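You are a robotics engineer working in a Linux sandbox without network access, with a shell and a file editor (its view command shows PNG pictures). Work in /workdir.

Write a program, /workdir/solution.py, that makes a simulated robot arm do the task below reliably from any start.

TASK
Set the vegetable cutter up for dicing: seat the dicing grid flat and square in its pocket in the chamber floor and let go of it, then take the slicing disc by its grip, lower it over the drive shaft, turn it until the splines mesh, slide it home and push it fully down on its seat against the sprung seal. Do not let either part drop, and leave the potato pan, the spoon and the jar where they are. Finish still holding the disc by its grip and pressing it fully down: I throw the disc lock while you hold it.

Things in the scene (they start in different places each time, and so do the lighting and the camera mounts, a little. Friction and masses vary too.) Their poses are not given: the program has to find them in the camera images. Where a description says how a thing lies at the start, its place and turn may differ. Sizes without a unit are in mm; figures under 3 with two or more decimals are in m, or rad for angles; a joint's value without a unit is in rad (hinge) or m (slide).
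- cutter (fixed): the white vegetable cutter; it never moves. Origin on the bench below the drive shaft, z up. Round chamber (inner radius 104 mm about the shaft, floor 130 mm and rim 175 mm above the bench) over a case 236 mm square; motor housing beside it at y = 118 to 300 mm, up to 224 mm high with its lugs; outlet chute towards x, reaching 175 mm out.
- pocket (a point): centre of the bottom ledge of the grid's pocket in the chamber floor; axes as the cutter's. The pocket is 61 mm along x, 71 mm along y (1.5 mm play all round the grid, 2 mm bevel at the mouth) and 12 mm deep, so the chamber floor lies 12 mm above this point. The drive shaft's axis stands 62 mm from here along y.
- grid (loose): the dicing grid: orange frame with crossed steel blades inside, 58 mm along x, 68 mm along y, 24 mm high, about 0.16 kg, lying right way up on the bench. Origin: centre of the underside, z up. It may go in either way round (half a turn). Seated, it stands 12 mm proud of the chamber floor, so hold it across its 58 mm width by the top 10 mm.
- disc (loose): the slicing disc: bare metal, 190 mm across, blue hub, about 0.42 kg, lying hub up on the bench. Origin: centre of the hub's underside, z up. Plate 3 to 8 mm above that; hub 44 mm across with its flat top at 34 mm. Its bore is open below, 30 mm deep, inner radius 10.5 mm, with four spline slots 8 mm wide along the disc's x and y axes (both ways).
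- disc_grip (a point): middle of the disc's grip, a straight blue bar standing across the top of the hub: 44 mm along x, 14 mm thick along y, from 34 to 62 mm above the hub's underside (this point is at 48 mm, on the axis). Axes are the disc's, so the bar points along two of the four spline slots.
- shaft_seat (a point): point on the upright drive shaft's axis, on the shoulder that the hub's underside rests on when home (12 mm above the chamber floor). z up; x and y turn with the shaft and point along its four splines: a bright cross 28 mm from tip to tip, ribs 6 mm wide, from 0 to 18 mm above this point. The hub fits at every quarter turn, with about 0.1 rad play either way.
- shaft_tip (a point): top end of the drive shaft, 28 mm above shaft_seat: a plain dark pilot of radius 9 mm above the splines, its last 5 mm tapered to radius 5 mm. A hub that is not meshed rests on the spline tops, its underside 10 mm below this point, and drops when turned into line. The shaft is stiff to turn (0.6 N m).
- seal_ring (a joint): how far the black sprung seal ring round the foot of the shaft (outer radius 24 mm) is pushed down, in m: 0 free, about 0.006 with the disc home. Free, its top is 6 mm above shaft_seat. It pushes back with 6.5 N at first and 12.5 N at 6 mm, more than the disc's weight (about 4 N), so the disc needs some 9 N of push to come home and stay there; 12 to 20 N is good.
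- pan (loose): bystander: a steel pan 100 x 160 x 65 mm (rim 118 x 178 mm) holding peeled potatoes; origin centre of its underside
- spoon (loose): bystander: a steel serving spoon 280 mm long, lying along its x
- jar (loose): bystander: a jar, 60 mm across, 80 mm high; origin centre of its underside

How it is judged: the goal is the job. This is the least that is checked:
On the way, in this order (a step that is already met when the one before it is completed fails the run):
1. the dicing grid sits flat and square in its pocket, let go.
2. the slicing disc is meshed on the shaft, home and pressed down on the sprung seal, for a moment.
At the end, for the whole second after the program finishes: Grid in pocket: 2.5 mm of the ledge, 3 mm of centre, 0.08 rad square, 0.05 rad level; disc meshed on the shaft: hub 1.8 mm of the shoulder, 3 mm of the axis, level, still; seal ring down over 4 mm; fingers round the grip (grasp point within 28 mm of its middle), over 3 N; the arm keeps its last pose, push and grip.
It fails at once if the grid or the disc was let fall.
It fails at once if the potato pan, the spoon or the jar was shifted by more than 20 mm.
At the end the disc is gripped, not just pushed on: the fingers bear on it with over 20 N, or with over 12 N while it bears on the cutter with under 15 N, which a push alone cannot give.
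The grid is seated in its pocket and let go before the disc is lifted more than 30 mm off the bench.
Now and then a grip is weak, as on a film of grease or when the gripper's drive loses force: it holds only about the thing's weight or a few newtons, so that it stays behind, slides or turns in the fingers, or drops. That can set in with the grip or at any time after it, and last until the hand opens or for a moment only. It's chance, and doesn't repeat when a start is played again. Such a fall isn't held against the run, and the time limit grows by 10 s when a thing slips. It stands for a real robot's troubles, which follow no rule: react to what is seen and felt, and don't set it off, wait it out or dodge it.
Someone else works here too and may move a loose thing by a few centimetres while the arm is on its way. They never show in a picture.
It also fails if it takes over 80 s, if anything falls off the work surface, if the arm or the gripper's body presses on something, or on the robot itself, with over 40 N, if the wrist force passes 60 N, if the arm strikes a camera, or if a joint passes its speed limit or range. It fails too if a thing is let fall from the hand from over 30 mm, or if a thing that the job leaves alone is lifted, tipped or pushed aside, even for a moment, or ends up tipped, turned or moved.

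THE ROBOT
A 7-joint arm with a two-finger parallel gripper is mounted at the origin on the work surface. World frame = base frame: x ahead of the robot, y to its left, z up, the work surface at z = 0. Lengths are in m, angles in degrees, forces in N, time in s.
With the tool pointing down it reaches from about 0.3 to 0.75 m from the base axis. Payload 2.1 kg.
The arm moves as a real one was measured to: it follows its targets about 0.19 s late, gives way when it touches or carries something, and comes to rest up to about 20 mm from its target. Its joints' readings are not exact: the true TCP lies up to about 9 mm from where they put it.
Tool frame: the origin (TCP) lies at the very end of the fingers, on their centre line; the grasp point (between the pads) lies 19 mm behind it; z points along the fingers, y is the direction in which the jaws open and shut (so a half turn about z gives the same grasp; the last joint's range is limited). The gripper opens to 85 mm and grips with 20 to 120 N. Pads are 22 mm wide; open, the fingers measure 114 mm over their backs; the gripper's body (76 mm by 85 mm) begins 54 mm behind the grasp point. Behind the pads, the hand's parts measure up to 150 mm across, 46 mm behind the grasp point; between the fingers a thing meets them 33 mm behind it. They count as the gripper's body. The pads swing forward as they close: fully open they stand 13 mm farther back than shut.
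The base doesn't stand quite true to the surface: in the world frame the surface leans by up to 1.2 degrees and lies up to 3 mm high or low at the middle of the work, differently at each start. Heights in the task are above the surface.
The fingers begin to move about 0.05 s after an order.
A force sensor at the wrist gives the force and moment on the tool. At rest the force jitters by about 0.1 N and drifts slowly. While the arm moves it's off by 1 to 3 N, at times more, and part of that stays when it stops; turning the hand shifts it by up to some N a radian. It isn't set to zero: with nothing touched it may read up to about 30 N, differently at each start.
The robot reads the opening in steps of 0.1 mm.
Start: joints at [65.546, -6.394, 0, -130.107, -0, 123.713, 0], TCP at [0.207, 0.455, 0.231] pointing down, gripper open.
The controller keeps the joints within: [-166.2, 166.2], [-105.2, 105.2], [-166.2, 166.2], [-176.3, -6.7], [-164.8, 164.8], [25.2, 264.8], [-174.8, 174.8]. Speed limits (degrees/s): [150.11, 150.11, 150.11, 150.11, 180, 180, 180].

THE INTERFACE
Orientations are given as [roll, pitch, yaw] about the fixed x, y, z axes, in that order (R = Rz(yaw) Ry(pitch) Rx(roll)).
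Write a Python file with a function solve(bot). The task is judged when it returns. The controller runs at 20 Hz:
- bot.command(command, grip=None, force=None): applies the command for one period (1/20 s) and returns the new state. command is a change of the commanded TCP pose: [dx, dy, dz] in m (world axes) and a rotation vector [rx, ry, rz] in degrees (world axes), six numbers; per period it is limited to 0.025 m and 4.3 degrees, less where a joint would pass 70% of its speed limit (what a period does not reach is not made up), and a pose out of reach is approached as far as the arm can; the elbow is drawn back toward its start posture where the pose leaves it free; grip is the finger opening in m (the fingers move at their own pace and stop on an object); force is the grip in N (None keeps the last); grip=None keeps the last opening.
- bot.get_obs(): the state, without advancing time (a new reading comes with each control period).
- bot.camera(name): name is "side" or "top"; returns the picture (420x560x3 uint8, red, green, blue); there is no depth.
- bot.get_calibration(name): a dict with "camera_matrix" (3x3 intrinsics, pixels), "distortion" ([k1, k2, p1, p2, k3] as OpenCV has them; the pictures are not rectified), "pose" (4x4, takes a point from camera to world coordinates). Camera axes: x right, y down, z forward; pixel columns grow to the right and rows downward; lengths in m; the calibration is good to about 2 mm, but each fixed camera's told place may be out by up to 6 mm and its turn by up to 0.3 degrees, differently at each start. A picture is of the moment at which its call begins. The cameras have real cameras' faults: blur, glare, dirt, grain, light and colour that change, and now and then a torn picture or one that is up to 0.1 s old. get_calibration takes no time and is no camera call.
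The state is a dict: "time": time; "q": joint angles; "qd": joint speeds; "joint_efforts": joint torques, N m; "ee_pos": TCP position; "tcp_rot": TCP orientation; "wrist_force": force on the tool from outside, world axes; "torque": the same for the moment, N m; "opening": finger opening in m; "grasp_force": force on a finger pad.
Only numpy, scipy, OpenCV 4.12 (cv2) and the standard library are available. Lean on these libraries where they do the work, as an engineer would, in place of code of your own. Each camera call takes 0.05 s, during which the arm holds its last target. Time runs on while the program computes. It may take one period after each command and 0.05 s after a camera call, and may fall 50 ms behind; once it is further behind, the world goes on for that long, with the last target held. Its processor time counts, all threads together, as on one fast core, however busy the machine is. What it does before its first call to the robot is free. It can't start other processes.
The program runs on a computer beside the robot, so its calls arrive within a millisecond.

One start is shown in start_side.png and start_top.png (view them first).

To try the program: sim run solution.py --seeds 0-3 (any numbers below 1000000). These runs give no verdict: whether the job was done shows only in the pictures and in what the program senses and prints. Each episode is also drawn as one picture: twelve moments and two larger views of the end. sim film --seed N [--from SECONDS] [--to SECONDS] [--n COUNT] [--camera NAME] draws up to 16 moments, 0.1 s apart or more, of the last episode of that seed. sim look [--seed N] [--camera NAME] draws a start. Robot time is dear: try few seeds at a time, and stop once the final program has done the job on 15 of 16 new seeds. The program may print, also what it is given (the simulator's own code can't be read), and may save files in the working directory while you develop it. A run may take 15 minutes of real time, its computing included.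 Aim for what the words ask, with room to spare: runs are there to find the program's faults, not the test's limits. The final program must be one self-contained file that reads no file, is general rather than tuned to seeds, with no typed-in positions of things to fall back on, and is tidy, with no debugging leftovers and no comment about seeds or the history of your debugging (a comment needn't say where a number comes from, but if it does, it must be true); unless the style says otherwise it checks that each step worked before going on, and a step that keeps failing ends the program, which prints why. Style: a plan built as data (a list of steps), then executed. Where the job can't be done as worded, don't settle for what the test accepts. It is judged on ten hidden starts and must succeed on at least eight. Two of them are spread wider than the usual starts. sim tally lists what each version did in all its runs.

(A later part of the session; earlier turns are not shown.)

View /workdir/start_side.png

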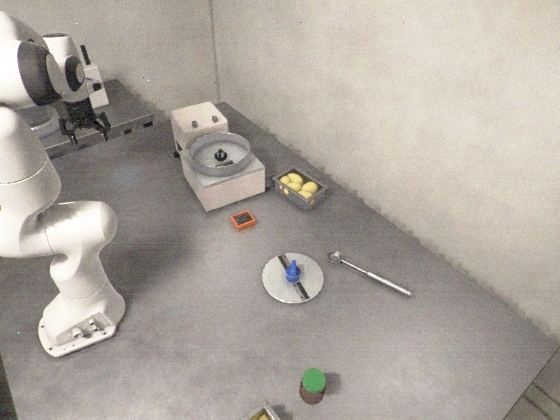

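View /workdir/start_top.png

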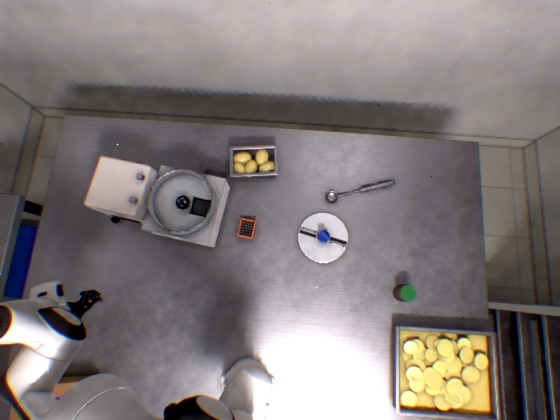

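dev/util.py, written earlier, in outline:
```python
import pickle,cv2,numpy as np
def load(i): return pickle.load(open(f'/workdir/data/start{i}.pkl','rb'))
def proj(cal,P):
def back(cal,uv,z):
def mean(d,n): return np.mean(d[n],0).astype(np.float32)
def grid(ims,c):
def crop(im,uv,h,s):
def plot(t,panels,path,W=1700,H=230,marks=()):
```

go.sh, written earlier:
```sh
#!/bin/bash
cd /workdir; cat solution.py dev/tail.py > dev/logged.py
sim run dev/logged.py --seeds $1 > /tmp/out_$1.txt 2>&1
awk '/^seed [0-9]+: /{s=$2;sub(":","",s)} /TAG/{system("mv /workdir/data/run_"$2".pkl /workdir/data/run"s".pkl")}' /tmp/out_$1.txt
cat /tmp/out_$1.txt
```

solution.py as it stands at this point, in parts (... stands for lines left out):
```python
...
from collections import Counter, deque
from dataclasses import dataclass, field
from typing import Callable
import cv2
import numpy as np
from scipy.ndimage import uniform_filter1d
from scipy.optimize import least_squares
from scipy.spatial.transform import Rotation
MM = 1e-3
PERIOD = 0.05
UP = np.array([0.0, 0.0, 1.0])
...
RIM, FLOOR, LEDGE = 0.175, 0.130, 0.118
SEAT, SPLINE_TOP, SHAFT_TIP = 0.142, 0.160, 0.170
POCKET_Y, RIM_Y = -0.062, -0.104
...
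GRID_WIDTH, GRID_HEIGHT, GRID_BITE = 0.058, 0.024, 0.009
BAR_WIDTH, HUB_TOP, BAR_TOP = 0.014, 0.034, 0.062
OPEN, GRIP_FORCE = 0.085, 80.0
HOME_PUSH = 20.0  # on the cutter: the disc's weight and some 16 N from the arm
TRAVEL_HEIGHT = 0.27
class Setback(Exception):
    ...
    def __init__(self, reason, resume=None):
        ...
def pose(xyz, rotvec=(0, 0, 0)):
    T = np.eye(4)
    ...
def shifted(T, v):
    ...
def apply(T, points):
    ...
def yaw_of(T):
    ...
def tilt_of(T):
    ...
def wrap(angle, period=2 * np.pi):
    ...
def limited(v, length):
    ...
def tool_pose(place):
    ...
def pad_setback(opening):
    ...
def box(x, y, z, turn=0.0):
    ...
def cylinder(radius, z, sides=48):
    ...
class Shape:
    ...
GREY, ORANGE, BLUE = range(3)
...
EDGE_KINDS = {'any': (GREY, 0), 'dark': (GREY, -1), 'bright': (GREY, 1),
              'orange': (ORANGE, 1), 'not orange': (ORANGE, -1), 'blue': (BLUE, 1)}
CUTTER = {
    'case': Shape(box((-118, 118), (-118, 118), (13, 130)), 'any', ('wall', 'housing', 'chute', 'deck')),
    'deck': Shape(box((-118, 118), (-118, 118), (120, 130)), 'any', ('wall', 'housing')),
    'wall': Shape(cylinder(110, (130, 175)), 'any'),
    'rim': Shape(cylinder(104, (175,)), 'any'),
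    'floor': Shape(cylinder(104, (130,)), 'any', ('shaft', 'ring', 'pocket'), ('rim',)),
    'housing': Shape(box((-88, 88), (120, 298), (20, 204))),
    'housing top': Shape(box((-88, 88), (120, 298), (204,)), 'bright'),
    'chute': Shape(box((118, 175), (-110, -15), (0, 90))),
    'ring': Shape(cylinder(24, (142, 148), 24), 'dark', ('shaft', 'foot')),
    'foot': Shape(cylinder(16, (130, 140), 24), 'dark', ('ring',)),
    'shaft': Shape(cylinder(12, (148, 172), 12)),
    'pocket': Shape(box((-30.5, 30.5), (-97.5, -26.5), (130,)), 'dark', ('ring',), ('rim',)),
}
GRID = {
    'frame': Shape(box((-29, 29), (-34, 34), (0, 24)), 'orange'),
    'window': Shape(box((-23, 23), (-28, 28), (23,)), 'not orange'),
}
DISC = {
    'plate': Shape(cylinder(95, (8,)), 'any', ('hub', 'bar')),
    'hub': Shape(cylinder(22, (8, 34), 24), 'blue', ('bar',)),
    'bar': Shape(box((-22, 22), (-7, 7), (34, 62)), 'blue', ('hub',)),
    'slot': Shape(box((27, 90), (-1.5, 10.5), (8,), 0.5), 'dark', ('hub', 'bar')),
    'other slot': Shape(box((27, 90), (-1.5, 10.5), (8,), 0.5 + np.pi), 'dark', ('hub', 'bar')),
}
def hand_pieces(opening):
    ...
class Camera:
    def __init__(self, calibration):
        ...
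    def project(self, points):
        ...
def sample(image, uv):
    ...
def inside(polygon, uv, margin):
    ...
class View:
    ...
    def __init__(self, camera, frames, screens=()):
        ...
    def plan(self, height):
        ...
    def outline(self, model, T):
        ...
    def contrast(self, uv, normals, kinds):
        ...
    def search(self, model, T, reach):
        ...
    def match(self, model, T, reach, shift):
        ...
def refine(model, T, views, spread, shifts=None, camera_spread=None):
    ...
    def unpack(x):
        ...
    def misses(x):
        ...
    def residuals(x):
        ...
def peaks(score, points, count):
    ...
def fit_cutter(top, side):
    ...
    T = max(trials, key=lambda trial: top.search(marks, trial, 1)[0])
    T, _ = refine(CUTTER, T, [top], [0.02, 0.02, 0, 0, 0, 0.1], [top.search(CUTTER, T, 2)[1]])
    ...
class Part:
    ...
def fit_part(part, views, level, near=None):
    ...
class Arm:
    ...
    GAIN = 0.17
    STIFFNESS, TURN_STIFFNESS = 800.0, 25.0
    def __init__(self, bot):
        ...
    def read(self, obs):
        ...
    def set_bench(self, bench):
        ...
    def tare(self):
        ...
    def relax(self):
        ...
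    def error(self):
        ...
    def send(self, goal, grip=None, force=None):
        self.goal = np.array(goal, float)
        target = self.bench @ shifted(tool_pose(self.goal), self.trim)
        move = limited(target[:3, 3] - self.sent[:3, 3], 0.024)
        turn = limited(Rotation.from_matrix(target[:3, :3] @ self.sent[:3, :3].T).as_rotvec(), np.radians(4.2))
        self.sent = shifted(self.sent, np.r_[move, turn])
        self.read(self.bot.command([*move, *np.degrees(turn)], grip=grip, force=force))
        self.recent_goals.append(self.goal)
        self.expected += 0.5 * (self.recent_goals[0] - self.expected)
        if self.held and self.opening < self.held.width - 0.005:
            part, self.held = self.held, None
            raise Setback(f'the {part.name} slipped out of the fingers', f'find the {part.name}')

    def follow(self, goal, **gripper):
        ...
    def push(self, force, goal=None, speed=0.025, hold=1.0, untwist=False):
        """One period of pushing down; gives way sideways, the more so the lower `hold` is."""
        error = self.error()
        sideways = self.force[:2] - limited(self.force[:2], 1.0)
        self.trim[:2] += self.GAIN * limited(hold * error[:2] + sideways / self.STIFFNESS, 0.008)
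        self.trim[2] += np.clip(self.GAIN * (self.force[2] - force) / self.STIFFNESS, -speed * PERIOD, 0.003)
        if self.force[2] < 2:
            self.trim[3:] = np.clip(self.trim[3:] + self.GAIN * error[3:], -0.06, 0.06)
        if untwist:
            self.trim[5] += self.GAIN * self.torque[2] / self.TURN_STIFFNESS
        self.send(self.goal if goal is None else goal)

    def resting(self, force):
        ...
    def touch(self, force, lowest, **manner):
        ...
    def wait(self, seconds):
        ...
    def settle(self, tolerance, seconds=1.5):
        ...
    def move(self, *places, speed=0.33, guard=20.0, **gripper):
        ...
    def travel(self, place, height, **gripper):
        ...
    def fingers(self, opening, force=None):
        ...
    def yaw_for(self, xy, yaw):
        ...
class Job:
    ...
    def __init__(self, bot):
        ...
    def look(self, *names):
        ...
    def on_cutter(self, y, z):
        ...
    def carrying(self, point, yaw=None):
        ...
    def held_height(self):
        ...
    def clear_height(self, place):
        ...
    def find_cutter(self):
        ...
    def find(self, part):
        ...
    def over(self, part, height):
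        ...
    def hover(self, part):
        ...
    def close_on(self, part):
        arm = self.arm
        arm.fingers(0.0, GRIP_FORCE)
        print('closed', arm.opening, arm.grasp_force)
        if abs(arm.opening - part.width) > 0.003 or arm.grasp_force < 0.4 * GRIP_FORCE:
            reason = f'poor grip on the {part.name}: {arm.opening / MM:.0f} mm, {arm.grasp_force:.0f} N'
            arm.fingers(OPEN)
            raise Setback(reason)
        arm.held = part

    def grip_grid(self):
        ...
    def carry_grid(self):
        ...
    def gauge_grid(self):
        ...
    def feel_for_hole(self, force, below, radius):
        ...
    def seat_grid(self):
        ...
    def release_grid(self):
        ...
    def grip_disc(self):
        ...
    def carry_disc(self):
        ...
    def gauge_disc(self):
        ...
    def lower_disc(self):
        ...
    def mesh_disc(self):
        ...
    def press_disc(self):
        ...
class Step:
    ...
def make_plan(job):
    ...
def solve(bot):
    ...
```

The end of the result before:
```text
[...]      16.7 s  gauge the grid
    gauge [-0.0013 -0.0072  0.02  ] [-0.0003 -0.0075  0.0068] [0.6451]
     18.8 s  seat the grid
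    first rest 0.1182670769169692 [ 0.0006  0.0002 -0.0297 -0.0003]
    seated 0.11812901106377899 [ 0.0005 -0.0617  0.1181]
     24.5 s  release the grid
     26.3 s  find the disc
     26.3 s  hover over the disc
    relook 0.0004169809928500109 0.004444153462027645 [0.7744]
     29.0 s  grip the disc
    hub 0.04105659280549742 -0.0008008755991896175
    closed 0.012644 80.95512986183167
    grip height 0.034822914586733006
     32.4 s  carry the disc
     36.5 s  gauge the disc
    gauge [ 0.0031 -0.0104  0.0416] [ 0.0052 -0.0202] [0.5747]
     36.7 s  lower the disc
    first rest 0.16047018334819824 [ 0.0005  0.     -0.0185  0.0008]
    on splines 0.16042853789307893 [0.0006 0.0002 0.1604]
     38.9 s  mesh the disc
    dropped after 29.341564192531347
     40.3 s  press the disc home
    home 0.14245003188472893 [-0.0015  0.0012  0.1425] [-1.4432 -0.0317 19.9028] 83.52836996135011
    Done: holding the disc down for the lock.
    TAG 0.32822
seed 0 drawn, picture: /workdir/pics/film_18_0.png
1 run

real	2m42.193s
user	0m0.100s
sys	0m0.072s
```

```bash
cd /workdir/dev; cat > pl.py <<'E'
import sys
from util import *
D=pickle.load(open(f'../data/run{sys.argv[1]}.pkl','rb'));L=D['obs']
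if len(sys.argv)>2: L=[l for l in L if float(sys.argv[2])<=l['time']<=float(sys.argv[3])]
A=lambda k:np.array([l[k] for l in L]);t=A('time');e=A('err')
plot(t,[('err mm',np.clip(e[:,:3]*1e3,-8,8)),('z',A('place')[:,2]*1e3),('rot err',np.clip(np.degrees(e[:,3:]),-3,3)),('trim',A('trim')[:,:3]*1e3),('F',A('wrist_force')-A('zero')[:,:3]),('Tz',(A('torque')-A('zero')[:,3:])[:,2]),('open,grasp',np.c_[A('opening')*1e3,A('grasp_force')])],'/tmp/a.png',H=190)
E
python3 pl.py 0
```

View /workdir/pics/film_18_0.png

View /tmp/a.png

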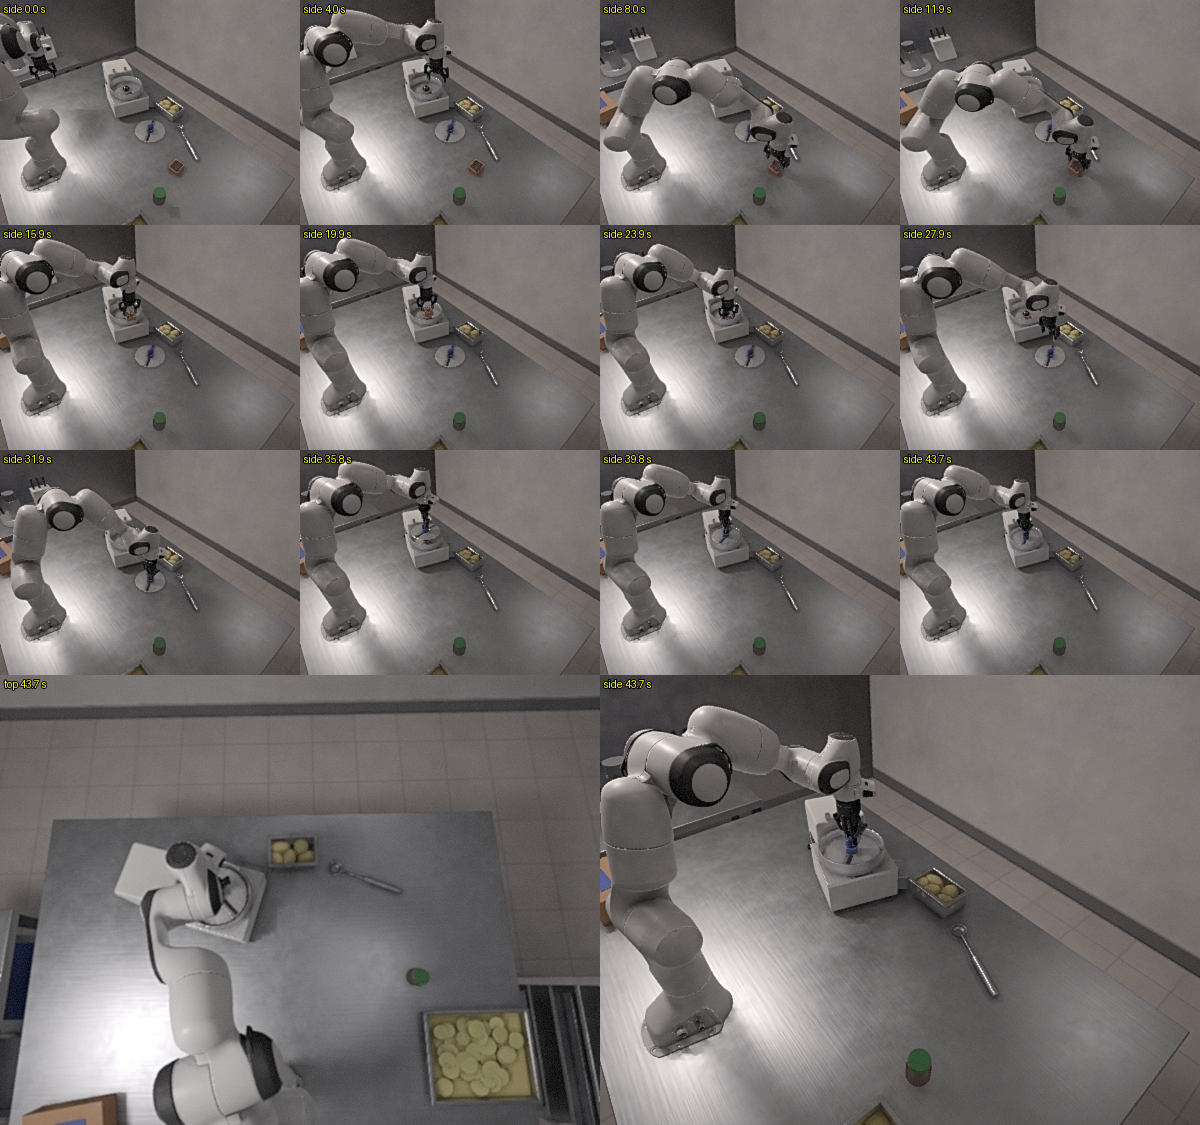

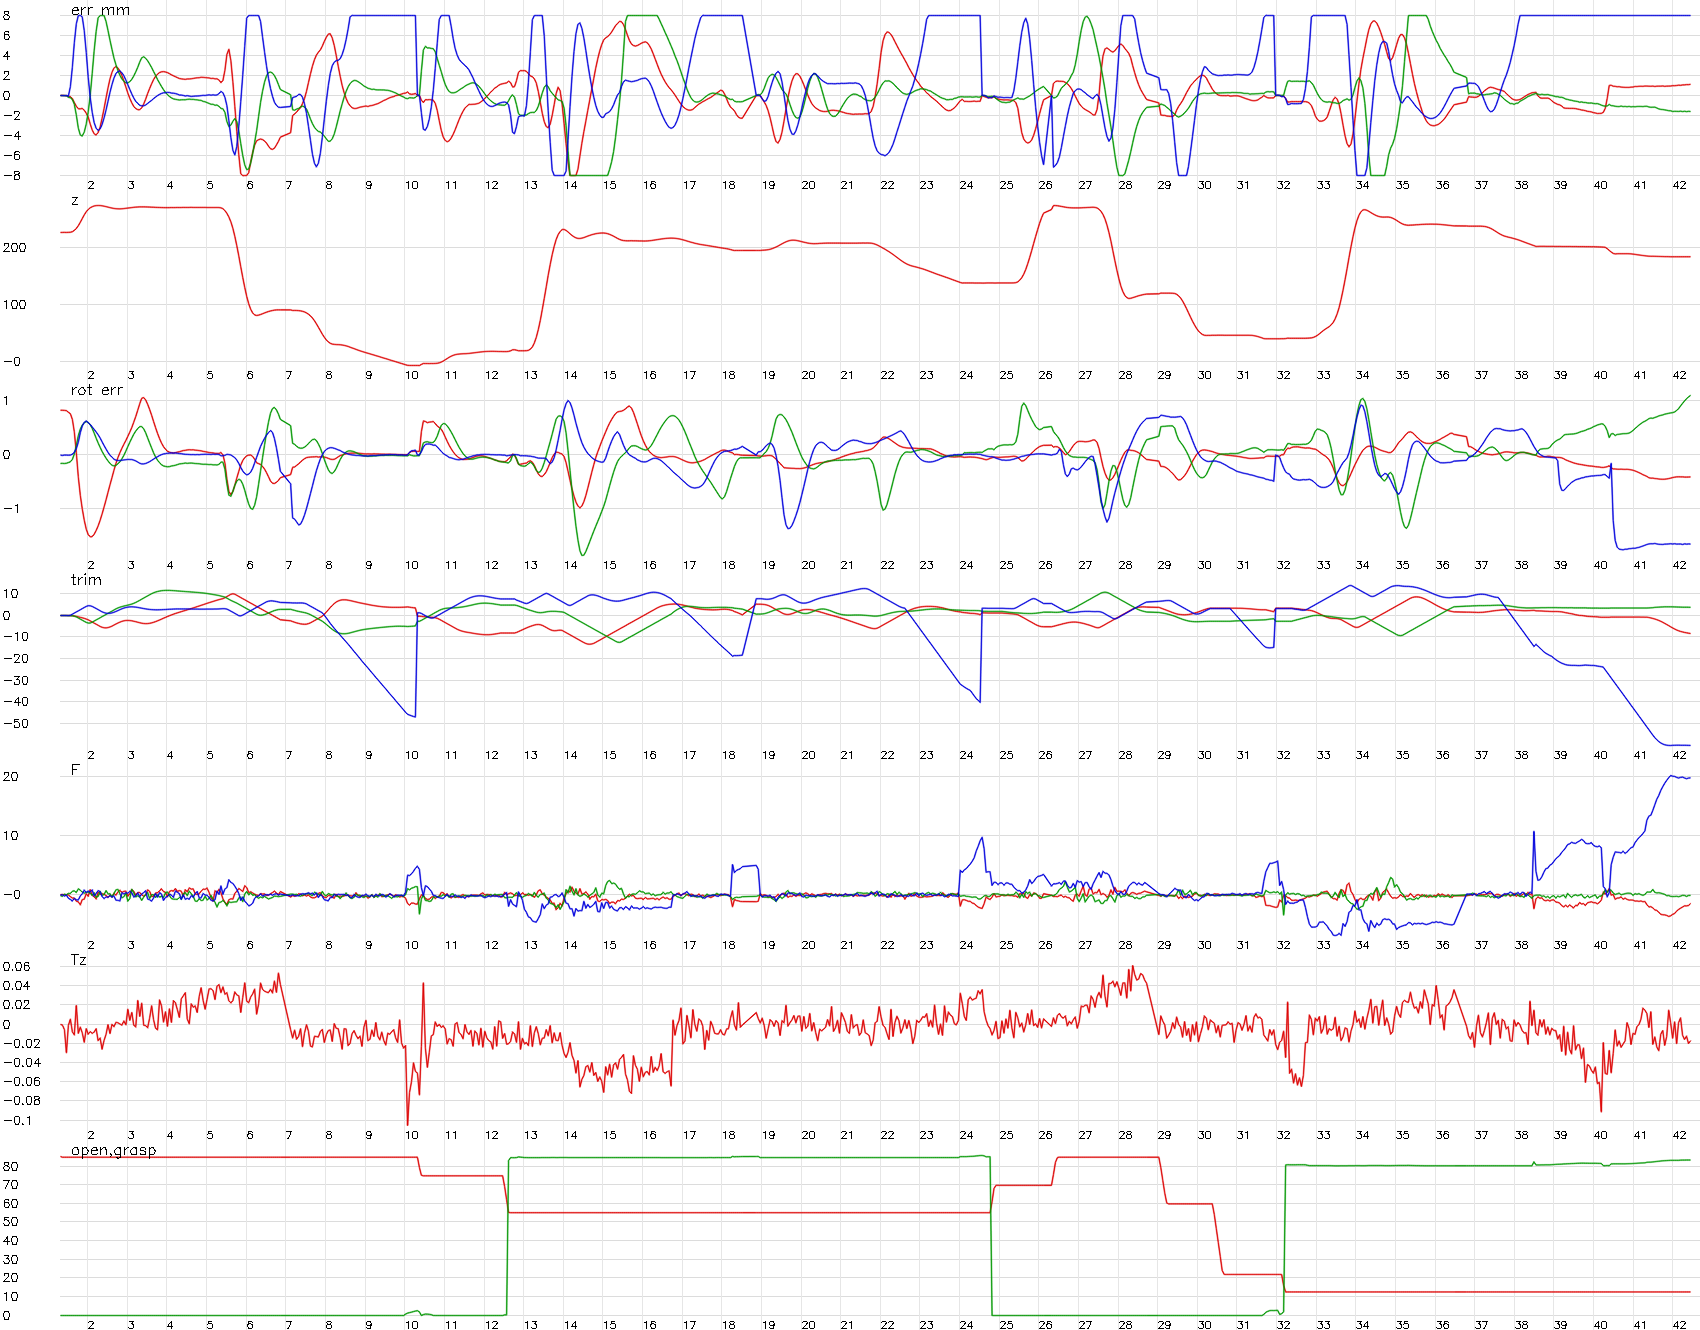

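```bash
cd /workdir/dev; cat > im.py <<'E'
import sys;sys.path.insert(0,'/workdir')
from util import *
import solution as S
def views(seed):
    D=pickle.load(open(f'/workdir/data/run{seed}.pkl','rb'));out=[]
    for i in range(0,len(D['img'])-2,3):
        g=D['img'][i];c=S.Camera(D['cal'][g['n']]);c.pose=g['cam'];fr=[x['im'] for x in D['img'][i:i+3]]
        hand=S.shifted(g['tool'],np.r_[-g['err'],0,0,0])
        v=S.View(c,fr,[S.apply(hand,p) for p in S.hand_pieces(g['opening'])]);v.rgb=np.median(fr,0).astype(np.float32);v.g=g;v.frames=fr;out.append(v)
    return out
if __name__=='__main__':
  ims=[]
  for seed in sys.argv[1:]:
    for v in views(seed):
        g=v.g
        if g['t']<1.5: continue
        c=v.camera.project(g['tool'][:3,3]-[0,0,.06]);h,s=50,3;im=crop(v.rgb,c,h,s)
        for p in v.screens: cv2.polylines(im,[((p-c)*s+h*s).astype(np.int32)],True,(0,255,0))
        cv2.putText(im,'%s %s %.1f'%(seed,g['n'],g['t']),(4,14),0,.5,(0,0,255));ims.append(im)
  cv2.imwrite('/tmp/a.png',grid(ims,6))
E
python3 im.py 0
cd ..; python3 - <<'E'
s=open('solution.py').read()
s=s.replace("""        if self.force[2] < 2:
            self.trim[3:] = np.clip(self.trim[3:] + self.GAIN * error[3:], -0.06, 0.06)
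        if untwist:
            self.trim[5] += self.GAIN * self.torque[2] / self.TURN_STIFFNESS
""","""        if untwist:
            error[5] = self.torque[2] / self.TURN_STIFFNESS
        self.trim[3:] = np.clip(self.trim[3:] + self.GAIN * error[3:], -0.05, 0.05)
""")
s=s.replace("self.opening < self.held.width - 0.005","self.opening < self.held.width - 0.008")
s=s.replace("""        arm.fingers(0.0, GRIP_FORCE)
""","""        for opening in np.arange(arm.opening, part.width - 0.006, -0.003):
            arm.follow(arm.goal, grip=opening, force=GRIP_FORCE)
        arm.fingers(0.0)
""")
s=s.replace("abs(arm.opening - part.width) > 0.003 or","not -0.006 < arm.opening - part.width < 0.002 or")
open('solution.py','w').write(s)
E
time dev/go.sh 1-4
```

View /tmp/a.png

```text
seed 1: ran (46.21 s, 0.91 s of it while the program computed)
  peaks (forces smoothed over 0.04 s; joint_speed as a share of its limit): {'wrist_N': 35.02, 'joint_speed': 0.52}
  printed:
      0.0 s  find the cutter
    cutter [ 0.6621  0.2638 -0.0039] [0.4967 0.4667]
    grid [0.4325 0.0082 0.0038] [0.4577 0.4706]
    disc [ 0.3609 -0.2481  0.0024] [0.6901 0.5736]
      1.3 s  find the grid
      1.3 s  hover over the grid
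    relook 0.0010473506619548924 0.06742223679288162 [0.575]
      5.0 s  grip the grid
    bench 0.005556797028485673 0.0038244773101605107
    closed 0.055216 86.4883804321289
    grip height 0.012256043181484677
     11.1 s  carry the grid
     14.5 s  gauge the grid
    gauge [ 0.0025 -0.0049  0.0166] [ 0.0028 -0.005   0.0043] [0.6986]
     17.0 s  seat the grid
    first rest 0.11787935623626541 [ 0.0011  0.0002 -0.0301  0.0008]
    seated 0.11773465592747698 [ 0.0011 -0.0621  0.1177]
     22.5 s  release the grid
     24.2 s  find the disc
     24.2 s  hover over the disc
    relook 0.000477502154219215 0.001776210686147639 [0.6067]
     27.6 s  grip the disc
    hub 0.03923739394507353 0.0024313140954901327
    closed 0.012644 78.10554027557373
    grip height 0.0352985857530215
     32.1 s  carry the disc
     37.5 s  gauge the disc
    gauge [ 0.0023 -0.014   0.0396] [ 0.0083 -0.0426] [0.5205]
     37.6 s  lower the disc
    first rest 0.1591597478054357 [ 0.0001  0.0003 -0.0198 -0.0002]
    on splines 0.15914322044380888 [0.0001 0.0003 0.1591]
     40.2 s  mesh the disc
    dropped after 73.1031711585444
     43.3 s  press the disc home
    home 0.1408081130591011 [ 0.0009 -0.0033  0.1408] [-0.5783 -0.2709 19.0725] 80.97901940345764
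    Done: holding the disc down for the lock.
    TAG 0.33167
seed 2: ran (49.95 s, 1.0 s of it while the program computed)
  peaks (forces smoothed over 0.04 s; joint_speed as a share of its limit): {'wrist_N': 17.05, 'joint_speed': 0.41}; upsets: ['grid was moved 19 mm at 4.2 s']
  printed:
      0.0 s  find the cutter
    cutter [0.4617 0.184  0.0006] [0.4348 0.4523]
    grid [ 0.5305 -0.0716  0.004 ] [0.3798 0.5533]
    disc [ 0.5832 -0.2617 -0.0014] [0.7317 0.6497]
      1.3 s  find the grid
      1.3 s  hover over the grid
    relook 0.015387637672910372 1.570779324101149 [0.4648]
    relook 0.006941918475511666 1.5577181853717312 [0.5691]
    relook 0.00028679716894890455 0.011085639920838775 [0.6104]
     12.0 s  grip the grid
    bench 0.0023825650606981354 0.004048427550252098
    closed 0.055216 87.3844563961029
    grip height 0.01210779196338915
     18.3 s  carry the grid
     21.8 s  gauge the grid
    gauge [-0.0066 -0.0128  0.0149] [-0.0062 -0.0126  0.0028] [0.699]
     24.1 s  seat the grid
    first rest 0.11828923749000184 [ 0.0012  0.0003 -0.0297  0.0022]
    seated 0.11809974789149436 [ 0.0018 -0.0618  0.1181]
     29.7 s  release the grid
     31.4 s  find the disc
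     31.4 s  hover over the disc
    relook 0.0004593955425727707 0.0003305525585792779 [0.6798]
     34.6 s  grip the disc
    hub 0.03513460063461169 -0.0014408872029188235
    closed 0.012644 79.09533619880676
    grip height 0.03515076671355543
     38.9 s  carry the disc
     43.2 s  gauge the disc
    gauge [-0.0028 -0.0123  0.0379] [ 0.0005 -0.0387] [0.5996]
     43.4 s  lower the disc
    first rest 0.16003558852506478 [-0.0005 -0.0003 -0.019  -0.0004]
    on splines 0.1600275159873043 [-0.0005 -0.0002  0.16  ]
     45.7 s  mesh the disc
    dropped after 31.606426952577458
     47.1 s  press the disc home
    home 0.14203807854113135 [-0.0016  0.0012  0.142 ] [-1.8086 -0.3997 17.9255] 81.05517983436584
    Done: holding the disc down for the lock.
    TAG 0.31715
seed 3: ran (76.61 s, 1.86 s of it while the program computed)
  peaks (forces smoothed over 0.04 s; joint_speed as a share of its limit): {'wrist_N': 15.49, 'joint_speed': 0.47}; upsets: ['grid was moved 25 mm at 5.6 s']
  printed:
      0.0 s  find the cutter
    cutter [ 0.5206  0.295  -0.0055] [0.3956 0.5047]
    grid [ 0.4798 -0.4805  0.0022] [0.3297 0.5244]
    disc [ 0.7372  0.0991 -0.0035] [0.0997 0.1288]
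      1.4 s  find the grid
      1.4 s  hover over the grid
    relook 0.019414229643462944 1.554923080061633 [0.5228]
    relook 0.006699276880143351 1.565193021996544 [0.5558]
    relook 0.000571352147813517 0.02048700206107723 [0.5692]
     13.8 s  grip the grid
    bench 0.0009726198712411843 0.0022480752495903553
    closed 0.055216 86.99928760528564
    grip height 0.012384151251865247
     20.0 s  carry the grid
     24.5 s  gauge the grid
    gauge [-0.007  -0.0027  0.0177] [-0.0032 -0.0031  0.0053] [0.4716]
     26.6 s  seat the grid
    first rest 0.12953432690636207 [ 0.0012  0.0005 -0.0185 -0.0025]
             setback: felt no way in
     36.6 s  carry the grid
     38.8 s  gauge the grid
    gauge [-0.0018 -0.0032  0.0177] [-0.0014 -0.0025  0.0053] [0.6165]
     40.8 s  seat the grid
    first rest 0.11839988985469516 [ 0.0009  0.0004 -0.0296  0.0034]
    seated 0.11820868466448015 [ 0.0014 -0.0616  0.1182]
     45.6 s  release the grid
     47.3 s  find the disc
     47.3 s  hover over the disc
    relook 0.0044914799772408755 1.4437759473741392 [0.132]
             setback: lost sight of the disc
     50.1 s  find the disc
    disc [ 0.6652  0.2985 -0.0006] [0.0853 0.1316]
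             setback: no disc to be seen on the bench
     55.5 s  find the disc
    disc [ 0.5538 -0.113  -0.0021] [0.7046 0.2451]
     56.7 s  hover over the disc
    relook 0.0015676930797465132 0.0018192627637225733 [0.2908]
     60.7 s  grip the disc
    hub 0.03736557007794275 -0.002088723441795058
    closed 0.012644 78.62196922302246
    grip height 0.034813156267292145
     64.4 s  carry the disc
     68.9 s  gauge the disc
    gauge [ 0.0047 -0.0087  0.0401] [-0.006  -0.0097] [0.6689]
     69.0 s  lower the disc
    first rest 0.1600196409151723 [ 0.0008  0.0001 -0.019   0.0024]
    on splines 0.16004115992106724 [0.0008 0.0001 0.16  ]
     71.3 s  mesh the disc
    dropped after 51.52005832112683
     73.6 s  press the disc home
    home 0.1421679136976052 [-0.0046  0.0032  0.1422] [-1.9269  0.3085 18.3215] 80.6017541885376
    Done: holding the disc down for the lock.
    TAG 0.30909
seed 4: ran (43.92 s, 0.97 s of it while the program computed)
  peaks (forces smoothed over 0.04 s; joint_speed as a share of its limit): {'wrist_N': 15.44, 'joint_speed': 0.42}
  printed:
      0.0 s  find the cutter
    cutter [ 0.5366  0.2808 -0.004 ] [0.4481 0.4452]
    grid [ 0.5222 -0.3826  0.004 ] [0.4568 0.5332]
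    disc [ 0.4985 -0.0272 -0.0008] [0.7636 0.6795]
      1.4 s  find the grid
      1.4 s  hover over the grid
    relook 0.0007663113177237287 0.03003565937265762 [0.5588]
      6.9 s  grip the grid
    bench 0.00807574384944598 0.0039629165033832426
    closed 0.055216 87.38148093223572
    grip height 0.011907374371011638
     12.8 s  carry the grid
     17.0 s  gauge the grid
    gauge [ 0.0034 -0.0034  0.0195] [ 0.0047 -0.0035  0.0076] [0.5986]
     18.9 s  seat the grid
    first rest 0.11830364225823586 [ 0.0016 -0.0002 -0.0297  0.0005]
    seated 0.11816202221956096 [ 0.0016 -0.0619  0.1182]
     23.5 s  release the grid
     25.2 s  find the disc
     25.2 s  hover over the disc
    relook 0.0004599329866911282 0.0078051368601945725 [0.6912]
     28.2 s  grip the disc
    hub 0.041025422841482743 -0.000783943016716938
    closed 0.012644 78.28298534645
    grip height 0.03464874355364032
     31.7 s  carry the disc
     37.2 s  gauge the disc
    gauge [ 0.0119 -0.0126  0.0423] [ 0.002  -0.0369] [0.4791]
     37.3 s  lower the disc
    first rest 0.15911723644350592 [ 0.0016  0.0008 -0.0199  0.0017]
    on splines 0.15907732562223523 [0.0014 0.0012 0.1591]
     39.8 s  mesh the disc
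    dropped after 9.747902145220348
     40.4 s  press the disc home
    home 0.14208520239430067 [-0.0018  0.0013  0.1421] [-1.8523 -0.7309 19.9692] 80.71645975112915
    Done: holding the disc down for the lock.
    TAG 0.32656
seed 1 drawn, picture: /workdir/pics/film_22_1.png
seed 2 drawn, picture: /workdir/pics/film_22_2.png
seed 3 drawn, picture: /workdir/pics/film_22_3.png
seed 4 drawn, picture: /workdir/pics/film_22_4.png
4 run

real	4m32.397s
user	0m0.155s
sys	0m0.072s
```

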